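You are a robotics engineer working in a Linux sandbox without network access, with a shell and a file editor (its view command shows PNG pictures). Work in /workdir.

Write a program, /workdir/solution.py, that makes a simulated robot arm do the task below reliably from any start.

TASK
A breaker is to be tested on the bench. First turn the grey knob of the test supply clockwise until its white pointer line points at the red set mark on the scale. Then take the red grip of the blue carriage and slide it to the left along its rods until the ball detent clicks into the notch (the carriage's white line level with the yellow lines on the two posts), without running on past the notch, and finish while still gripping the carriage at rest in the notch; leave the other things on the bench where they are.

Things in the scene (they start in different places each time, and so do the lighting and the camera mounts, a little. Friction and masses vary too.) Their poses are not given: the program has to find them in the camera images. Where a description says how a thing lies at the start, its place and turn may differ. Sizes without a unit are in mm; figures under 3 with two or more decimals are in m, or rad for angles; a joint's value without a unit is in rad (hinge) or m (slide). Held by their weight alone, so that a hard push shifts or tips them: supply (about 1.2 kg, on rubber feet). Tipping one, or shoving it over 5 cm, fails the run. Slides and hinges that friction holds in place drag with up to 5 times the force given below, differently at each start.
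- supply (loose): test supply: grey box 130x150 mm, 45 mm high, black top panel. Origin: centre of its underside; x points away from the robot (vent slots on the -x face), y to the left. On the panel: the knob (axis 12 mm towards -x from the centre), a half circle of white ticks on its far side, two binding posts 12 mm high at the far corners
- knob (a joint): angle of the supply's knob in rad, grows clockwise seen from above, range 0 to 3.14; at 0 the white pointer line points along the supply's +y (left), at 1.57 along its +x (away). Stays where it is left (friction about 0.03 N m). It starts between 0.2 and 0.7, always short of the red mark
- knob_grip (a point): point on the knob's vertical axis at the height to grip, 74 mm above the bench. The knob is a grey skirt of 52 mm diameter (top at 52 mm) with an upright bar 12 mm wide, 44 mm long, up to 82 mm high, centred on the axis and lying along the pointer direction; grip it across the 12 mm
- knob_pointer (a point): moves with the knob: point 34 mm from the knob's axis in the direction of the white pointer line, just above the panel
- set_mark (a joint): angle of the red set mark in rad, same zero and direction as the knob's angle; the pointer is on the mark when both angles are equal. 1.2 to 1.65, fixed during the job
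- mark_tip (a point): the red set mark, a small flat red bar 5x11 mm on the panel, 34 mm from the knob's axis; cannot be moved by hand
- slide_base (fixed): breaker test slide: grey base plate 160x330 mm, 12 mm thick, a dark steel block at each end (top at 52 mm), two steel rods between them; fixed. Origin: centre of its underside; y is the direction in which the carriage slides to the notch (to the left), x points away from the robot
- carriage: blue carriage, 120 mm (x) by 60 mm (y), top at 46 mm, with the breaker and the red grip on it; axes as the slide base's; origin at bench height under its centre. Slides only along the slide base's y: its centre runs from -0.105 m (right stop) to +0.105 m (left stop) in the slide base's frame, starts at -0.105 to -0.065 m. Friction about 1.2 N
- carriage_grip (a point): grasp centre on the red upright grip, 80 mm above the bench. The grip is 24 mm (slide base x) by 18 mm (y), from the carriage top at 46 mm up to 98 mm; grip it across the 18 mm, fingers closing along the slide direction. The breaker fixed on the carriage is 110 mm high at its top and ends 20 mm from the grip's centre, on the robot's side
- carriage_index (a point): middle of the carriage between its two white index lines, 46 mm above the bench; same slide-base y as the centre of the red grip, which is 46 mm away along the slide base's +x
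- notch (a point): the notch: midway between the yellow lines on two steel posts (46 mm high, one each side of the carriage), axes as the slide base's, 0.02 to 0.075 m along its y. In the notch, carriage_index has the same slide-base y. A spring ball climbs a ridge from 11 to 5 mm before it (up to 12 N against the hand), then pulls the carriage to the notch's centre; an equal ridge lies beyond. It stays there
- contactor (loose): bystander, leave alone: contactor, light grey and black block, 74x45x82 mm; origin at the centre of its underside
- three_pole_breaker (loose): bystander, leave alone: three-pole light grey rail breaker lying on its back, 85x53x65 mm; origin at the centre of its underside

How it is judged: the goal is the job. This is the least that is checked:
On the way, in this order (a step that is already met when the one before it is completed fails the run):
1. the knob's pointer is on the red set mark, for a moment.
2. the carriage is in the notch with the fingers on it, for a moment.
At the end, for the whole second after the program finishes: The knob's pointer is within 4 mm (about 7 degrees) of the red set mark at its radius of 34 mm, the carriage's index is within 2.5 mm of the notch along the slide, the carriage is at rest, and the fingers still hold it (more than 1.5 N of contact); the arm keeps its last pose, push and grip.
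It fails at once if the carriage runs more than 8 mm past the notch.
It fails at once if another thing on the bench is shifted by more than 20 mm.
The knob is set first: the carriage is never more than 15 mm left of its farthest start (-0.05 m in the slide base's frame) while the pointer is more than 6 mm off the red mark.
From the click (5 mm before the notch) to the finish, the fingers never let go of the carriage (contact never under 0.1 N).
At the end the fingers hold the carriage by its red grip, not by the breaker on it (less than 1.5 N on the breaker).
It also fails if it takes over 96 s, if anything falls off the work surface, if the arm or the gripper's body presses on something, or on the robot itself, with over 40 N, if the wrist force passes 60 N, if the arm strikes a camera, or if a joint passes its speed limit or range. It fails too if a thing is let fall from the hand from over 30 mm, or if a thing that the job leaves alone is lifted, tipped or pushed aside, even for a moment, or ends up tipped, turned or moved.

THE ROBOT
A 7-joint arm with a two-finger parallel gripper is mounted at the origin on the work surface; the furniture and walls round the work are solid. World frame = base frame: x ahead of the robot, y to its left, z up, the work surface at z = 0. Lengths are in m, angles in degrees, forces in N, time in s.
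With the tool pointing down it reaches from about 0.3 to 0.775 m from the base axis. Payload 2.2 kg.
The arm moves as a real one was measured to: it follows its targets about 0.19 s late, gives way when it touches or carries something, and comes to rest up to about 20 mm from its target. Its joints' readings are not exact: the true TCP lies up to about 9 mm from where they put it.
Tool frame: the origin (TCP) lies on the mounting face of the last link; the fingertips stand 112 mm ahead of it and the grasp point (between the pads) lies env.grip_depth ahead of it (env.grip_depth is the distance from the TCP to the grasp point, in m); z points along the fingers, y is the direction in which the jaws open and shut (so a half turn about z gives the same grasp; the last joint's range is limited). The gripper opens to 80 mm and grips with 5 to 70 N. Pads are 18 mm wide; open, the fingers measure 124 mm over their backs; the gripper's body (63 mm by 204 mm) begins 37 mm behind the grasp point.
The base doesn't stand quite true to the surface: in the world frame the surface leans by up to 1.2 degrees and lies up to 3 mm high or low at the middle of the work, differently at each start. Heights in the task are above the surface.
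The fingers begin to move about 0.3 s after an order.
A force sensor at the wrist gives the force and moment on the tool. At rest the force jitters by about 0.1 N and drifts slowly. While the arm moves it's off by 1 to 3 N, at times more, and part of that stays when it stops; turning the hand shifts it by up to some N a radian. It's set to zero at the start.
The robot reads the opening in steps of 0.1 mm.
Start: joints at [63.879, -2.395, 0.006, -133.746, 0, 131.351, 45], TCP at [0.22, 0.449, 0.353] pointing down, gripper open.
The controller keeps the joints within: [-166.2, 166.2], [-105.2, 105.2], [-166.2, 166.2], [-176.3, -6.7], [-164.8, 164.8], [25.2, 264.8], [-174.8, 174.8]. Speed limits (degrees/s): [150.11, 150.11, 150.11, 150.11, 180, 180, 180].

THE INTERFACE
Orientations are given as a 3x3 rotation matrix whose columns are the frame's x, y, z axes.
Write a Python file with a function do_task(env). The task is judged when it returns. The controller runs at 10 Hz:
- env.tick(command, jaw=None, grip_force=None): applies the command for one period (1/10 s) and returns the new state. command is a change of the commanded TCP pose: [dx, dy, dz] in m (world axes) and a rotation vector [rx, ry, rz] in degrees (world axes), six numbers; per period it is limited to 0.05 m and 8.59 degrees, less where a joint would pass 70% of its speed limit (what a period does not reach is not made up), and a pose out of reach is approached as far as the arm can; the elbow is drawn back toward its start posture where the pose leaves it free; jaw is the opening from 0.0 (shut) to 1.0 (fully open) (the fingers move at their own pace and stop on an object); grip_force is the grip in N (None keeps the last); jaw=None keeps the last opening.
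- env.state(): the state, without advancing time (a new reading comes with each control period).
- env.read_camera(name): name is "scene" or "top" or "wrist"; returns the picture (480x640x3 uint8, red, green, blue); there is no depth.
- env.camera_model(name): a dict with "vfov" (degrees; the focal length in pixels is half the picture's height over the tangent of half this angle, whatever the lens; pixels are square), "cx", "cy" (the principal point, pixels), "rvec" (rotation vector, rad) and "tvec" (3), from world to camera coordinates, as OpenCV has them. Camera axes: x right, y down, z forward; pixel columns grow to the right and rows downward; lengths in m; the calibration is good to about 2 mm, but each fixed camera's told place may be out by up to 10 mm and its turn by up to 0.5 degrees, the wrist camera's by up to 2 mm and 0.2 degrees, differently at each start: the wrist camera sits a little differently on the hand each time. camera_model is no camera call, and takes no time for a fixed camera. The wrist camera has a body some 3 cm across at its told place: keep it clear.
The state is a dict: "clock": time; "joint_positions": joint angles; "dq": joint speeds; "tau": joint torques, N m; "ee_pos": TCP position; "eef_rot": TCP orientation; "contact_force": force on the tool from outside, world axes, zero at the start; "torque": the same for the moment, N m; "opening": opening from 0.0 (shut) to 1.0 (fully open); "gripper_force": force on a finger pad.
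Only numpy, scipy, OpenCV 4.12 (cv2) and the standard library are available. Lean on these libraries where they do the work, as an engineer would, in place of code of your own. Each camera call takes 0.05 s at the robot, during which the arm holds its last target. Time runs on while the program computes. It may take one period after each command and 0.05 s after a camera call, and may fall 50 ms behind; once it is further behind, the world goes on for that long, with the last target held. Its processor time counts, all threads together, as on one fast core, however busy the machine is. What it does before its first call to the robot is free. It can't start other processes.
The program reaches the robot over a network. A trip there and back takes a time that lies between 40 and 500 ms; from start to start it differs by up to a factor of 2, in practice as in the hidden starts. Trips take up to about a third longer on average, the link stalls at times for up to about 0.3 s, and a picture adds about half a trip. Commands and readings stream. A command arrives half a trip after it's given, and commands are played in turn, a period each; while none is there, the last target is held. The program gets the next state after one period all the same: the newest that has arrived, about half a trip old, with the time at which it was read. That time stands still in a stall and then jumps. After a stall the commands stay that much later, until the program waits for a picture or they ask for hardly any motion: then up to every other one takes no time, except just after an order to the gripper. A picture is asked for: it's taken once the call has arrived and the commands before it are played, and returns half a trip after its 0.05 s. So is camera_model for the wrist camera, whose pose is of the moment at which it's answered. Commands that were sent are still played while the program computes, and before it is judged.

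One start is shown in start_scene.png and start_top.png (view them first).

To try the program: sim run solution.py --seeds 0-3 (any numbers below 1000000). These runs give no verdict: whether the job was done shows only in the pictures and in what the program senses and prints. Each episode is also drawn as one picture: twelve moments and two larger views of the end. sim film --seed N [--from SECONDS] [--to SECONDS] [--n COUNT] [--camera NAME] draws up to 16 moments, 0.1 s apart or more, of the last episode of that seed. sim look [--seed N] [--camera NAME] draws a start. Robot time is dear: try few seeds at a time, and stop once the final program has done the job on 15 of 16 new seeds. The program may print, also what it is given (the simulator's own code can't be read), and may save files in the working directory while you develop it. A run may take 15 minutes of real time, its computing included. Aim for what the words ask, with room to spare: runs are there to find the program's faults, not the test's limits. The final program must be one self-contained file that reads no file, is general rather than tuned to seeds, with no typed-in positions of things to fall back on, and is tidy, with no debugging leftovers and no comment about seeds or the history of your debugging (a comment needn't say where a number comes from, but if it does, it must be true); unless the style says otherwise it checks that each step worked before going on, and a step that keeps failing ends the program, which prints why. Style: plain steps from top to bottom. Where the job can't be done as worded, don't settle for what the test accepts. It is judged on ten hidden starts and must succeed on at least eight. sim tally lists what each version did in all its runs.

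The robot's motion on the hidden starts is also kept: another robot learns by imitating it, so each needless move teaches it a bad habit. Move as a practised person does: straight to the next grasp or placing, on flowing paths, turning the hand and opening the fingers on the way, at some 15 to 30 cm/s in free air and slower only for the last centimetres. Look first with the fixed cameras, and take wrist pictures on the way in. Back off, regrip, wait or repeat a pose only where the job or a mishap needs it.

View /workdir/start_scene.png

View /workdir/start_top.png

```bash
cd /workdir; ls -la; sim --help; sim run --help; sim look --help; sim film --help; python3 -V; nproc
```

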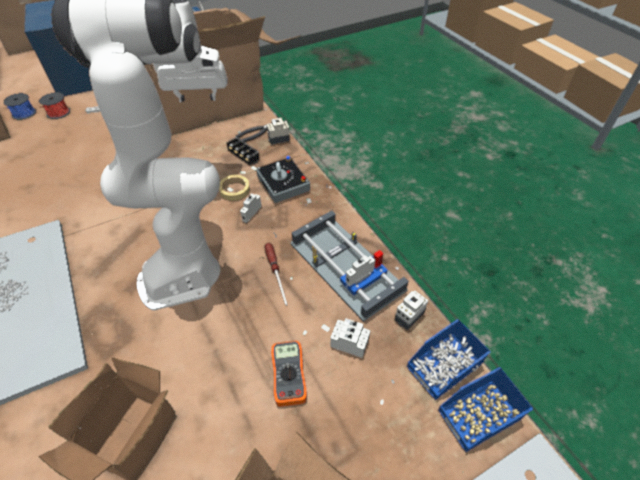

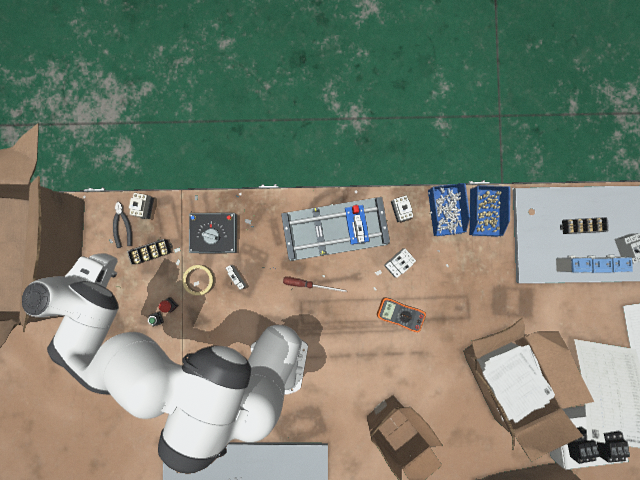

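```text
total 1008
drwxr-xr-x  3 agent agent   4096 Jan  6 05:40 .
drwxr-xr-x 23 root  root    4096 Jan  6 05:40 ..
drwxr-xr-x  2 agent agent   4096 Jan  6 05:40 pics
-rw-r--r--  1 agent agent 509318 Jan  1  1970 start_scene.png
-rw-r--r--  1 agent agent 506672 Jan  1  1970 start_top.png
usage: sim [-h] {run,look,film,tally} ...

positional arguments:
  {run,look,film,tally}

options:
  -h, --help            show this help message and exit
usage: sim run [-h] [--seeds SEEDS] [--film] program

positional arguments:
  program

options:
  -h, --help     show this help message and exit
  --seeds SEEDS
  --film
usage: sim look [-h] [--seed SEED] [--camera CAMERA]

options:
  -h, --help       show this help message and exit
  --seed SEED
  --camera CAMERA
usage: sim film [-h] [--seed SEED] [--from START] [--to STOP] [--n N]
                [--camera CAMERA]

options:
  -h, --help       show this help message and exit
  --seed SEED
  --from START
  --to STOP
  --n N
  --camera CAMERA
Python 3.13.15
4
```

```bash
cd /workdir; mkdir -p d; cat > probe0.py <<'E'
import numpy as np, cv2, pickle, time, os
def do_task(env):
    out={}
    print(env.grip_depth, env.state())
    for n in ("top","scene","wrist"):
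        out[n]=(env.read_camera(n), env.camera_model(n))
        print(n,out[n][1], env.state()["clock"])
    out['s']=env.state()
    k=len(os.listdir('d'))
    pickle.dump(out,open(f'd/p0_{int(time.time()*1000)}.pkl','wb'))
E
sim run probe0.py --seeds 0-5; ls d pics; sim tally
```

```text
seed 0: ran (2.61 s)
  peaks (forces smoothed over 0.04 s; joint_speed as a share of its limit): {'wrist_N': 0.03, 'joint_speed': 0.0}
  printed:
    0.1034 {'clock': 0.0, 'joint_positions': array([ 6.38787141e+01, -2.24849979e+00,  6.39368958e-03, -1.33718042e+02,
           -4.35928985e-04,  1.31347641e+02,  4.50007689e+01]), 'dq': array([-0.10882098, -0.05149856, -0.08333242, -0.00358276,  0.04908514,
            0.14271951,  0.01680935]), 'tau': array([ -0.16028752, -27.17253001,  -0.18361749,  20.83110298,
             0.4679023 ,   2.32846101,  -0.03677686]), 'ee_pos': array([0.22016489, 0.44911665, 0.35233121]), 'eef_rot': array([[ 4.40180232e-01,  8.97908962e-01, -9.27441555e-04],
           [ 8.97906920e-01, -4.40181209e-01, -1.91482100e-03],
           [-2.12757728e-03,  1.01101623e-05, -9.99997737e-01]]), 'contact_force': array([0., 0., 0.]), 'torque': array([-0.00250746, -0.00162192, -0.00377161]), 'gripper_force': 0.0, 'opening': 1.0}
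    top {'vfov': 58.72568789381931, 'cx': 317.3620357056132, 'cy': 239.75070393100103, 'rvec': array([ 2.18999836, -2.19090414,  0.04561667]), 'tvec': array([-0.10698366,  0.37501988,  1.37746737])} 0.2583
    scene {'vfov': 56.64462846731994, 'cx': 323.96822457790694, 'cy': 239.01997944945023, 'rvec': array([ 2.33299326, -0.62072123,  0.19696535]), 'tvec': array([-0.36197087,  0.09682387,  1.27586465])} 0.6333
    wrist {'vfov': 48.6683238450373, 'cx': 317.854783787998, 'cy': 239.0458941948549, 'rvec': array([-2.69982346,  0.62663604,  0.11821929]), 'tvec': array([0.02101335, 0.41789674, 0.52219685])} 1.2083
seed 1: ran (2.63 s)
  peaks (forces smoothed over 0.04 s; joint_speed as a share of its limit): {'wrist_N': 0.07, 'joint_speed': 0.0}
  printed:
    0.1034 {'clock': 0.0, 'joint_positions': array([ 6.38794997e+01, -2.24667867e+00,  5.81294693e-03, -1.33718135e+02,
           -3.18682072e-04,  1.31348566e+02,  4.49999287e+01]), 'dq': array([-0.09706417, -0.03244994,  0.10224666,  0.04329789,  0.02539131,
            0.08934003,  0.05980944]), 'tau': array([ -0.42817706, -26.74098453,  -0.4469946 ,  21.05483156,
             0.50219343,   2.37089869,  -0.0375185 ]), 'ee_pos': array([0.22016406, 0.44911913, 0.35231604]), 'eef_rot': array([[ 4.40165046e-01,  8.97916397e-01, -9.36767294e-04],
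           [ 8.97914324e-01, -4.40166042e-01, -1.92946120e-03],
           [-2.14482800e-03,  8.14460766e-06, -9.99997700e-01]]), 'contact_force': array([0., 0., 0.]), 'torque': array([ 0.00372186, -0.00851545,  0.00251938]), 'gripper_force': 0.0, 'opening': 1.0}
    top {'vfov': 58.72568789381931, 'cx': 317.3620357056132, 'cy': 239.75070393100103, 'rvec': array([ 2.19703244, -2.23934063,  0.01786983]), 'tvec': array([-0.11357901,  0.33835573,  1.37981276])} 0.275
    scene {'vfov': 56.64462846731994, 'cx': 323.96822457790694, 'cy': 239.01997944945023, 'rvec': array([ 2.3494458 , -0.61192349,  0.2096934 ]), 'tvec': array([-0.38807876,  0.11747337,  1.2529934 ])} 0.6417
    wrist {'vfov': 48.6683238450373, 'cx': 317.854783787998, 'cy': 239.0458941948549, 'rvec': array([-2.69980389,  0.62662161,  0.11822342]), 'tvec': array([0.02101406, 0.41789123, 0.52219423])} 1.225
seed 2: ran (2.52 s)
  peaks (forces smoothed over 0.04 s; joint_speed as a share of its limit): {'wrist_N': 0.04, 'joint_speed': 0.0}
  printed:
    0.1034 {'clock': 0.0, 'joint_positions': array([ 6.38797004e+01, -2.24841250e+00,  6.08680240e-03, -1.33718161e+02,
           -7.72792031e-04,  1.31349141e+02,  4.50002090e+01]), 'dq': array([ 6.72761549e-02,  6.43847939e-02,  6.36325483e-02, -6.30545784e-02,
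            5.94508054e-02,  9.06978075e-05,  2.85034898e-02]), 'tau': array([ -0.09432011, -27.26222396,  -0.14265475,  20.78540588,
             0.47254829,   2.32270219,  -0.0651749 ]), 'ee_pos': array([0.22016065, 0.44912119, 0.35233185]), 'eef_rot': array([[ 4.40157340e-01,  8.97920198e-01, -9.13711543e-04],
           [ 8.97918195e-01, -4.40158288e-01, -1.89641869e-03],
           [-2.10501035e-03,  1.42843844e-05, -9.99997784e-01]]), 'contact_force': array([0., 0., 0.]), 'torque': array([ 0.00093734,  0.00489016, -0.00266336]), 'gripper_force': 0.0, 'opening': 1.0}
    top {'vfov': 58.72568789381931, 'cx': 317.3620357056132, 'cy': 239.75070393100103, 'rvec': array([ 2.15089985, -2.21765775,  0.0396985 ]), 'tvec': array([-0.1076236 ,  0.36379771,  1.40029203])} 0.25
    scene {'vfov': 56.64462846731994, 'cx': 323.96822457790694, 'cy': 239.01997944945023, 'rvec': array([ 2.34175514, -0.5891946 ,  0.22531768]), 'tvec': array([-0.37044616,  0.08361052,  1.27281614])} 0.5833
    wrist {'vfov': 48.6683238450373, 'cx': 317.854783787998, 'cy': 239.0458941948549, 'rvec': array([-2.69982828,  0.62663692,  0.11821774]), 'tvec': array([0.02101724, 0.41790033, 0.52219393])} 1.125
seed 3: ran (2.7 s)
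  peaks (forces smoothed over 0.04 s; joint_speed as a share of its limit): {'wrist_N': 0.03, 'joint_speed': 0.0}
  printed:
    0.1034 {'clock': 0.0, 'joint_positions': array([ 6.38793071e+01, -2.24843322e+00,  5.65564363e-03, -1.33718179e+02,
            1.56681319e-04,  1.31348611e+02,  4.50003368e+01]), 'dq': array([ 0.01151737,  0.08376767, -0.02098628, -0.0541725 , -0.01715378,
           -0.04736926,  0.01165707]), 'tau': array([  0.42198625, -27.24628073,   0.37484536,  20.76241942,
             0.46566279,   2.33779387,  -0.0318543 ]), 'ee_pos': array([0.22016631, 0.4491172 , 0.35233108]), 'eef_rot': array([[ 4.40181873e-01,  8.97908155e-01, -9.28986473e-04],
           [ 8.97906147e-01, -4.40182853e-01, -1.89917204e-03],
           [-2.11420598e-03,  1.83844299e-06, -9.99997765e-01]]), 'contact_force': array([0., 0., 0.]), 'torque': array([-0.00247706, -0.00344356, -0.00526581]), 'gripper_force': 0.0, 'opening': 1.0}
    top {'vfov': 58.72568789381931, 'cx': 317.3620357056132, 'cy': 239.75070393100103, 'rvec': array([ 2.17658841, -2.20392131,  0.05367739]), 'tvec': array([-0.11952952,  0.35339358,  1.39040314])} 0.2833
    scene {'vfov': 56.64462846731994, 'cx': 323.96822457790694, 'cy': 239.01997944945023, 'rvec': array([ 2.35356873, -0.53239391,  0.25477237]), 'tvec': array([-0.36609767,  0.08497747,  1.26191554])} 0.675
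    wrist {'vfov': 48.6683238450373, 'cx': 317.854783787998, 'cy': 239.0458941948549, 'rvec': array([-2.69982869,  0.62663547,  0.11821567]), 'tvec': array([0.0210135 , 0.41789945, 0.52219644])} 1.2917
seed 4: ran (2.42 s)
  peaks (forces smoothed over 0.04 s; joint_speed as a share of its limit): {'wrist_N': 0.05, 'joint_speed': 0.0}
  printed:
    0.1034 {'clock': 0.0, 'joint_positions': array([ 6.38792325e+01, -2.24666494e+00,  5.95015781e-03, -1.33717470e+02,
           -2.83458363e-04,  1.31348330e+02,  4.49994202e+01]), 'dq': array([-0.03259258, -0.06102735, -0.06656395,  0.00834191,  0.02503757,
           -0.04343785, -0.00367265]), 'tau': array([ -0.27683503, -26.78702207,  -0.33237294,  21.03070152,
             0.47146734,   2.39748197,  -0.07214899]), 'ee_pos': array([0.22016641, 0.44912136, 0.35232054]), 'eef_rot': array([[ 4.40159487e-01,  8.97919124e-01, -9.33915918e-04],
           [ 8.97917066e-01, -4.40160478e-01, -1.92279834e-03],
           [-2.13759028e-03,  7.75889215e-06, -9.99997715e-01]]), 'contact_force': array([0., 0., 0.]), 'torque': array([ 0.0097808 , -0.00702498,  0.01050346]), 'gripper_force': 0.0, 'opening': 1.0}
    top {'vfov': 58.72568789381931, 'cx': 317.3620357056132, 'cy': 239.75070393100103, 'rvec': array([ 2.16595988, -2.24370901,  0.05893503]), 'tvec': array([-0.11468937,  0.37958311,  1.36568874])} 0.225
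    scene {'vfov': 56.64462846731994, 'cx': 323.96822457790694, 'cy': 239.01997944945023, 'rvec': array([ 2.38305509, -0.6084233 ,  0.20845618]), 'tvec': array([-0.37734872,  0.09373959,  1.27591519])} 0.5417
    wrist {'vfov': 48.6683238450373, 'cx': 317.854783787998, 'cy': 239.0458941948549, 'rvec': array([-2.6998024 ,  0.62663017,  0.11822448]), 'tvec': array([0.02101314, 0.41789086, 0.52219402])} 1.025
seed 5: ran (2.29 s)
  peaks (forces smoothed over 0.04 s; joint_speed as a share of its limit): {'wrist_N': 0.03, 'joint_speed': 0.0}
  printed:
    0.1034 {'clock': 0.0, 'joint_positions': array([ 6.38793244e+01, -2.24896525e+00,  5.85872558e-03, -1.33718885e+02,
           -1.13588014e-04,  1.31348024e+02,  4.49993091e+01]), 'dq': array([-0.05491565, -0.088847  ,  0.02789883, -0.01737707,  0.05485603,
           -0.15722157, -0.07064515]), 'tau': array([-2.05138897e-01, -2.73167040e+01, -2.49645240e-01,  2.07341132e+01,
            4.56259411e-01,  2.31384647e+00, -2.58284345e-02]), 'ee_pos': array([0.22016249, 0.44911354, 0.35232953]), 'eef_rot': array([[ 4.40159505e-01,  8.97919118e-01, -9.31515042e-04],
           [ 8.97917081e-01, -4.40160491e-01, -1.91271159e-03],
           [-2.12747642e-03,  5.47491962e-06, -9.99997737e-01]]), 'contact_force': array([0., 0., 0.]), 'torque': array([-0.00082659,  0.00221252,  0.00354669]), 'gripper_force': 0.0, 'opening': 1.0}
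    top {'vfov': 58.72568789381931, 'cx': 317.3620357056132, 'cy': 239.75070393100103, 'rvec': array([ 2.15864948, -2.20892381,  0.05111905]), 'tvec': array([-0.11495483,  0.36487053,  1.39078008])} 0.2083
    scene {'vfov': 56.64462846731994, 'cx': 323.96822457790694, 'cy': 239.01997944945023, 'rvec': array([ 2.31568623, -0.62942193,  0.22322142]), 'tvec': array([-0.38213185,  0.13321345,  1.24339535])} 0.4833
    wrist {'vfov': 48.6683238450373, 'cx': 317.854783787998, 'cy': 239.0458941948549, 'rvec': array([-2.69982954,  0.62663781,  0.11821832]), 'tvec': array([0.02101714, 0.41790043, 0.52219484])} 0.9167
6 run
d:
p0_1799214073695.pkl
p0_1799214073832.pkl
p0_1799214073906.pkl
p0_1799214074024.pkl
p0_1799214079295.pkl
p0_1799214079449.pkl

pics:
version 1, probe0.py: 6 runs, on seeds 0-5; peak wrist force 0 N, highest fall 0 mm, largest shift of a thing to be left alone 0 mm
The program as it stands hasn't run.
```

```bash
cd /workdir; cat > v0.py <<'E'
import pickle,glob,cv2,numpy as np
np.set_printoptions(precision=4,suppress=True)
T=[];W=[];S=[]
for f in sorted(glob.glob('d/p0*')):
    o=pickle.load(open(f,'rb'))
    T.append(cv2.resize(o['top'][0][150:330,130:470],None,fx=2.8,fy=2.8,interpolation=cv2.INTER_CUBIC))
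    W.append(o['wrist'][0]);S.append(o['scene'][0])
    for n in ('top','scene','wrist'):
        m=o[n][1];R=cv2.Rodrigues(m['rvec'])[0];C=-R.T@m['tvec']
        if n=='wrist':
            s=o['s'];print(s['eef_rot'].T@(C-s['ee_pos']));print(s['eef_rot'].T@R.T)
        else: print(n,C)
g=lambda L,c:np.vstack([np.hstack(L[i:i+c]) for i in range(0,len(L),c)])[...,::-1]
cv2.imwrite('a.png',g(T,2));cv2.imwrite('b.png',g(W,3));cv2.imwrite('c.png',g(S,3))
E
python3 v0.py
```

View /workdir/a.png

View /workdir/b.png

View /workdir/c.png

```text
top [ 0.2744 -0.1323  1.407 ]
scene [-0.0531 -0.8566  0.9986]
[ 0.0807 -0.0212  0.0206]
[[-0.0002 -0.9305 -0.3663]
 [ 1.     -0.0005  0.0008]
 [-0.001  -0.3663  0.9305]]
top [ 0.2826 -0.1436  1.4157]
scene [-0.0476 -0.8773  0.9962]
[ 0.0807 -0.0213  0.0206]
[[-0.0002 -0.9305 -0.3663]
 [ 1.     -0.0005  0.0008]
 [-0.001  -0.3663  0.9305]]
top [ 0.3208 -0.113   1.3841]
scene [-0.0035 -0.8456  1.0096]
[ 0.0807 -0.0212  0.0206]
[[-0.0002 -0.9305 -0.3663]
 [ 1.     -0.0005  0.0008]
 [-0.001  -0.3663  0.9305]]
top [ 0.3035 -0.1209  1.3938]
scene [-0.0377 -0.8774  0.9985]
[ 0.0807 -0.0213  0.0206]
[[-0.0001 -0.9305 -0.3663]
 [ 1.     -0.0005  0.0008]
 [-0.001  -0.3663  0.9305]]
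top [ 0.277  -0.1417  1.4085]
scene [-0.0289 -0.8532  0.9904]
[ 0.0807 -0.0213  0.0206]
[[-0.0001 -0.9305 -0.3663]
 [ 1.     -0.0005  0.0008]
 [-0.001  -0.3663  0.9305]]
top [ 0.3171 -0.1121  1.3818]
scene [-0.015  -0.8375  1.038 ]
[ 0.0807 -0.0213  0.0206]
[[-0.0001 -0.9305 -0.3663]
 [ 1.     -0.0005  0.0009]
 [-0.001  -0.3663  0.9305]]
```

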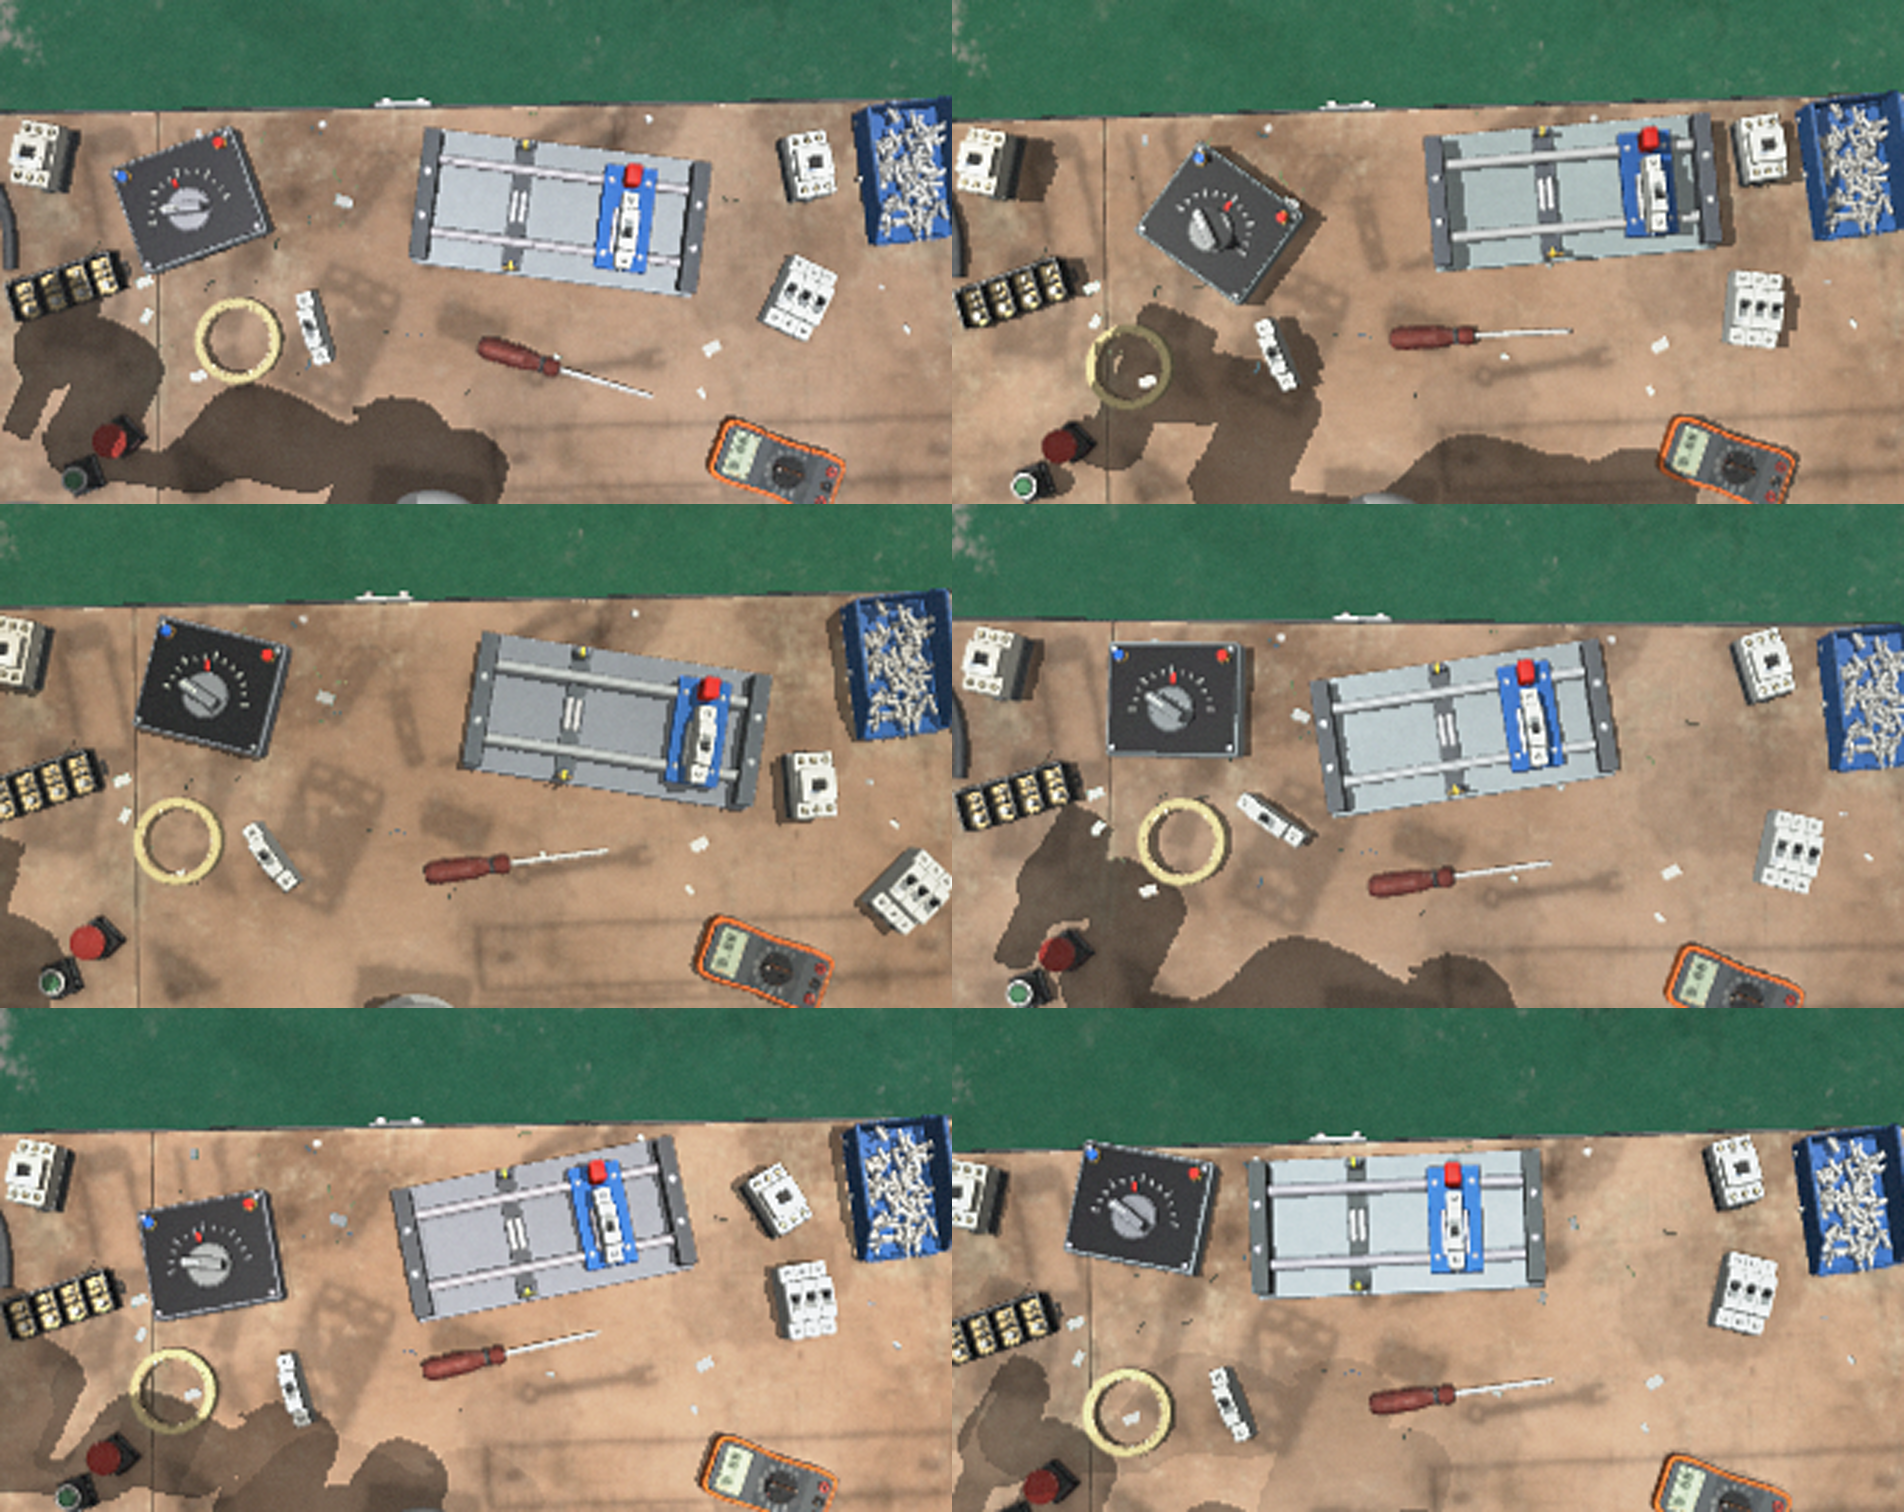

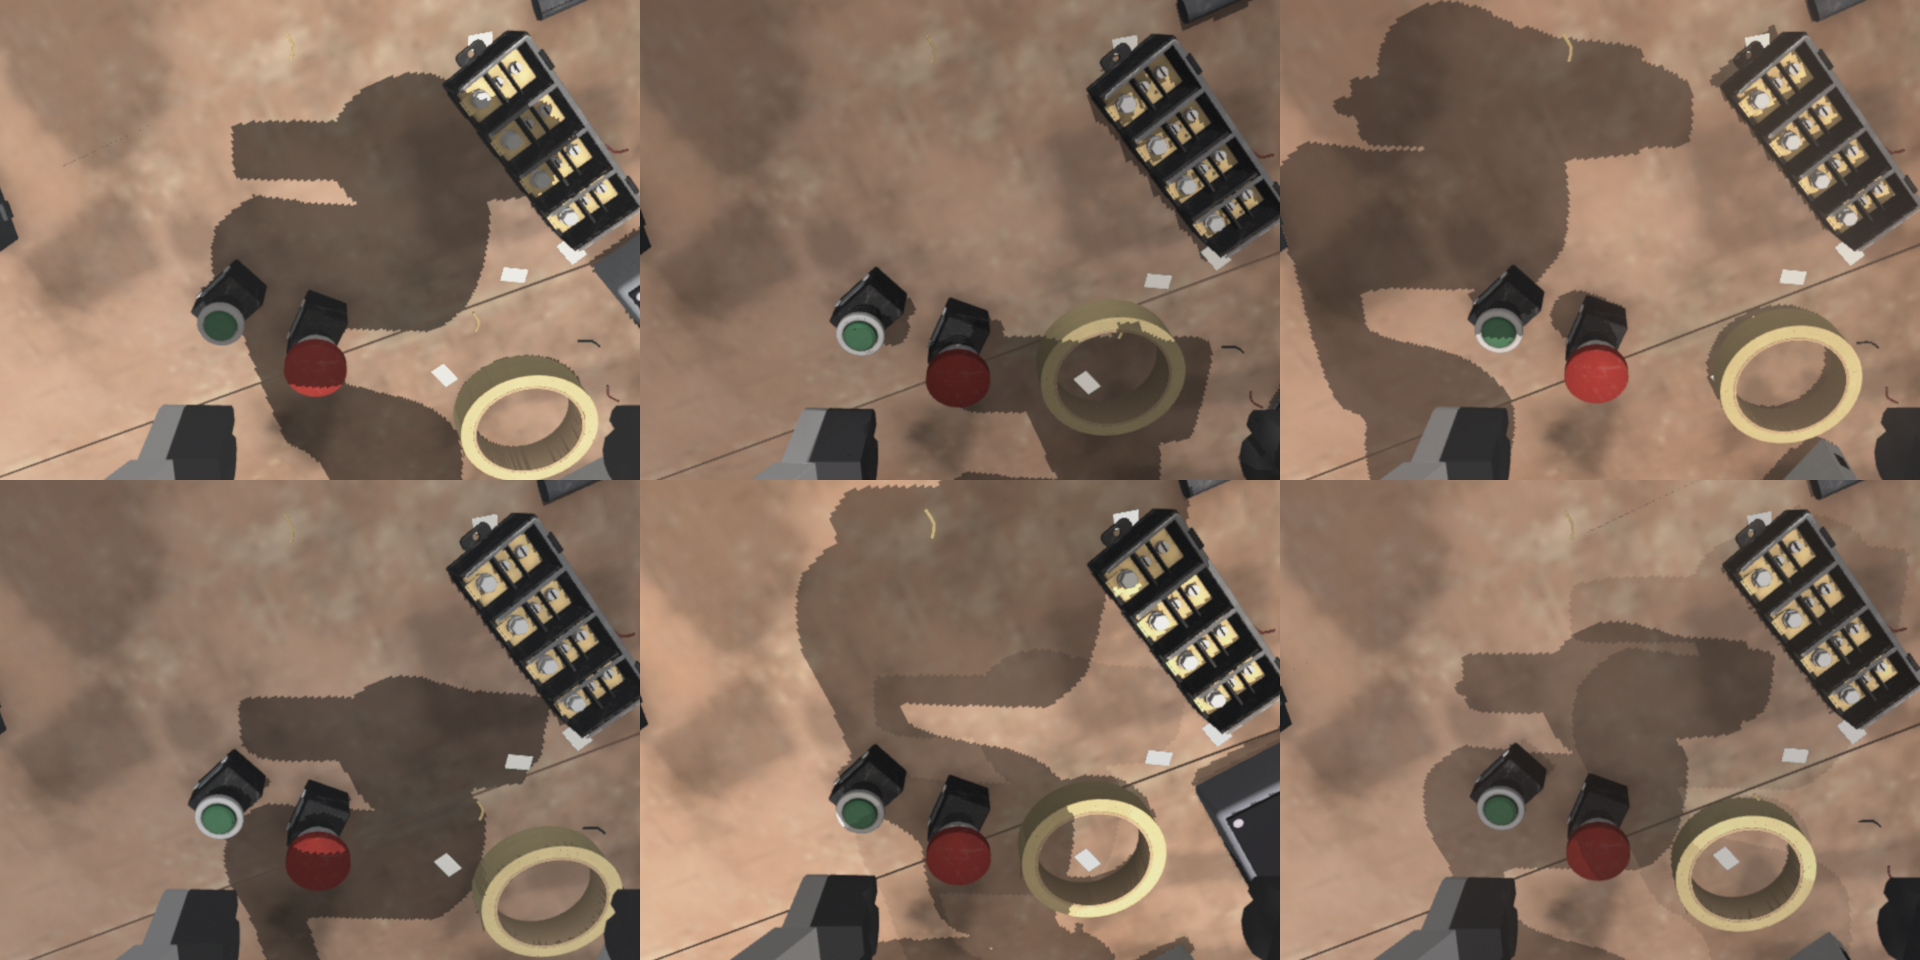

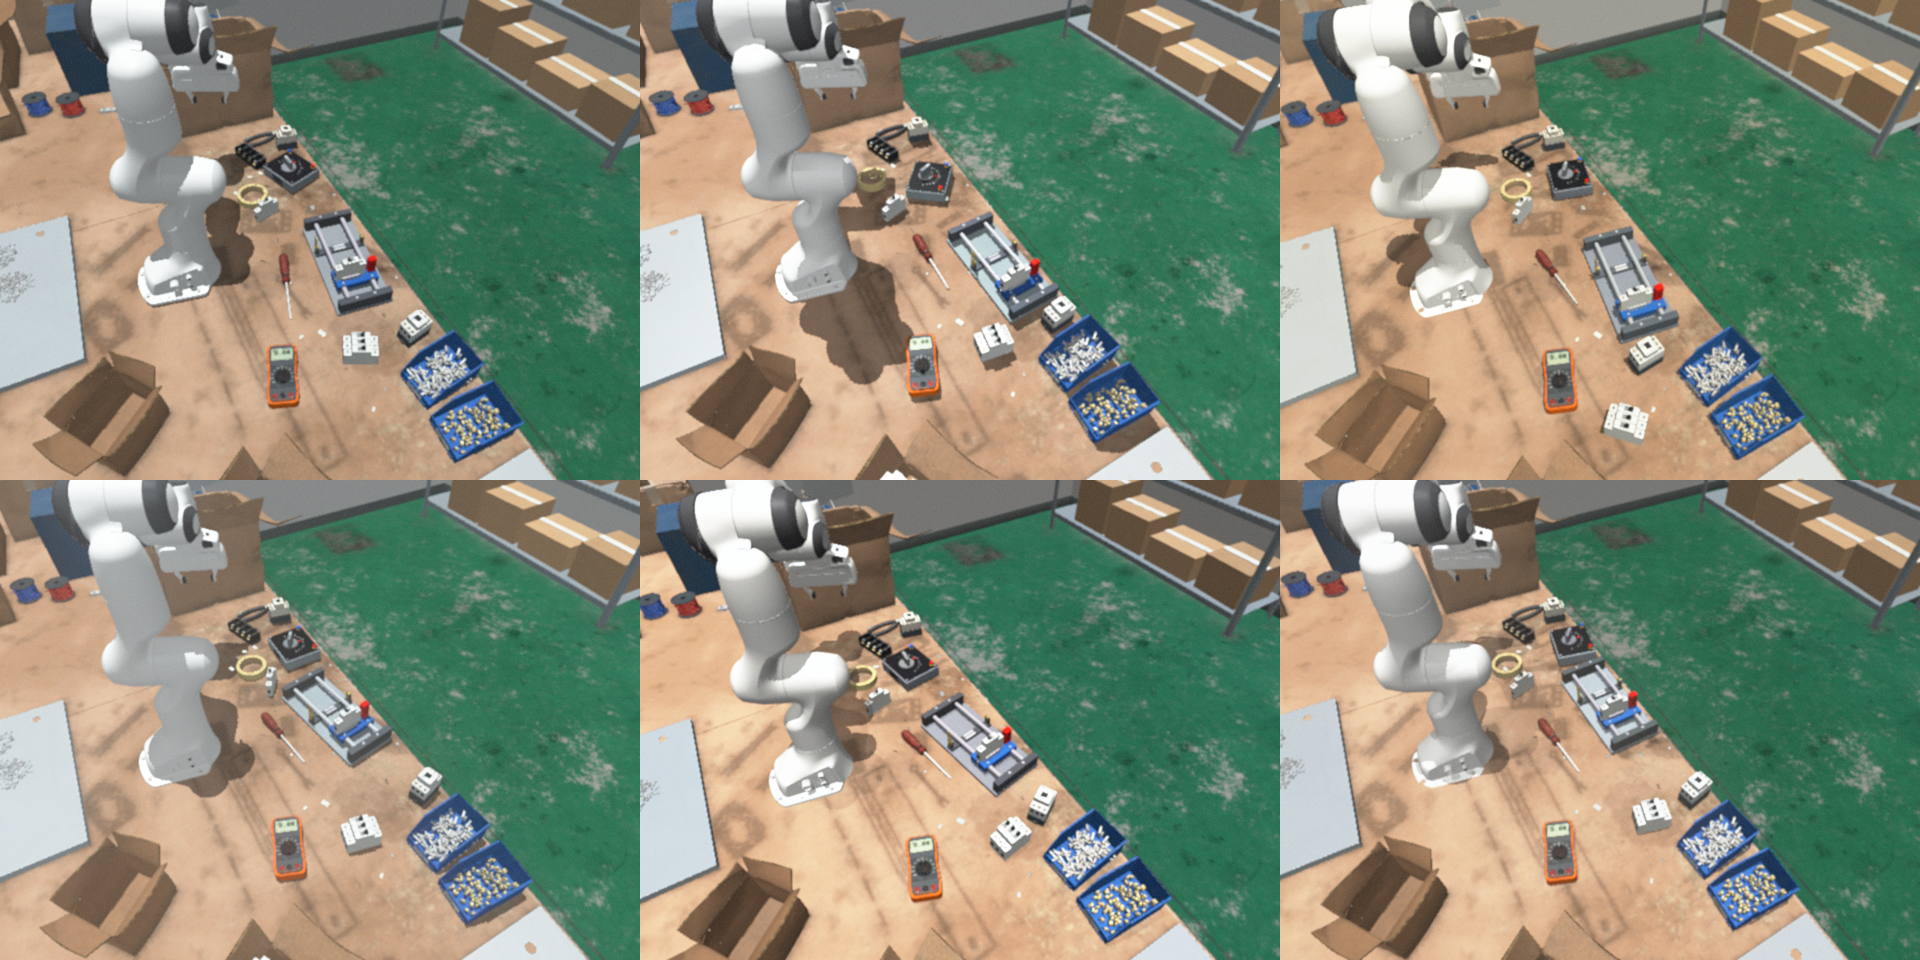

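```bash
cd /workdir; cat > v1.py <<'E'
import pickle,glob,cv2,numpy as np
np.set_printoptions(precision=4,suppress=True)
def back(m,uv,z):
    R=cv2.Rodrigues(m['rvec'])[0];C=-R.T@m['tvec'];f=240/np.tan(np.radians(m['vfov']/2))
    d=R.T@np.array([(uv[0]-m['cx'])/f,(uv[1]-m['cy'])/f,1]);return C+d*(z-C[2])/d[2]
for f in sorted(glob.glob('d/p0*')):
    o=pickle.load(open(f,'rb'));im,m=o['top'];a=im.astype(np.float32)+8
    r,g,b=a[...,0],a[...,1],a[...,2]
    print(f)
    for n,mask in (('red',r>2.1*np.maximum(g,b)),('blue',(b>1.7*r)&(b>1.25*g)),('yel',(np.minimum(r,g)>1.7*b)&(g>.78*r))):
        k,l,st,c=cv2.connectedComponentsWithStats(mask.astype(np.uint8))
        print(' ',n,[(tuple(np.round(back(m,c[i],.05)[:2],3).tolist()),int(st[i,4])) for i in range(1,k) if 170<c[i][1]<290 and 150<c[i][0]<430])
E
python3 v1.py
```

```text
d/p0_1799214073695.pkl
  red [((0.481, 0.227), 12), ((0.435, -0.247), 45), ((0.434, 0.276), 5)]
  blue [((0.39, -0.237), 383), ((0.442, 0.337), 12), ((0.328, -0.236), 2)]
  yel [((0.478, 0.219), 1), ((0.474, -0.125), 3), ((0.443, 0.328), 2), ((0.336, -0.106), 4)]
d/p0_1799214073832.pkl
  red [((0.482, -0.319), 51), ((0.421, 0.167), 6), ((0.406, 0.105), 10)]
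  blue [((0.433, -0.297), 213), ((0.436, -0.34), 110), ((0.478, 0.2), 10), ((0.373, -0.327), 3)]
  yel [((0.496, -0.197), 5), ((0.355, -0.205), 4), ((0.354, -0.214), 1)]
d/p0_1799214073906.pkl
  red [((0.455, 0.167), 13), ((0.445, 0.234), 8), ((0.407, -0.326), 53)]
  blue [((0.484, 0.28), 13), ((0.363, -0.31), 355)]
  yel [((0.451, -0.186), 5), ((0.314, -0.161), 4)]
d/p0_1799214074024.pkl
  red [((0.489, 0.183), 10), ((0.468, -0.161), 46), ((0.462, 0.238), 7)]
  blue [((0.489, 0.302), 11), ((0.421, -0.166), 380)]
  yel [((0.487, 0.291), 1), ((0.484, 0.176), 1), ((0.472, -0.062), 4), ((0.334, -0.082), 4)]
d/p0_1799214079295.pkl
  red [((0.459, -0.207), 43), ((0.434, 0.193), 10), ((0.395, 0.25), 6)]
  blue [((0.415, -0.234), 168), ((0.408, -0.192), 210), ((0.415, 0.308), 13), ((0.353, -0.228), 1), ((0.316, 0.374), 1)]
  yel [((0.46, -0.102), 4), ((0.432, 0.184), 2), ((0.42, 0.303), 1), ((0.324, -0.125), 3)]
d/p0_1799214079449.pkl
  red [((0.471, -0.102), 46), ((0.483, 0.186), 11), ((0.469, 0.253), 6)]
  blue [((0.507, 0.299), 13), ((0.422, -0.083), 195), ((0.423, -0.123), 203)]
  yel [((0.489, 0.007), 4), ((0.477, 0.18), 1), ((0.349, 0.007), 6)]
```

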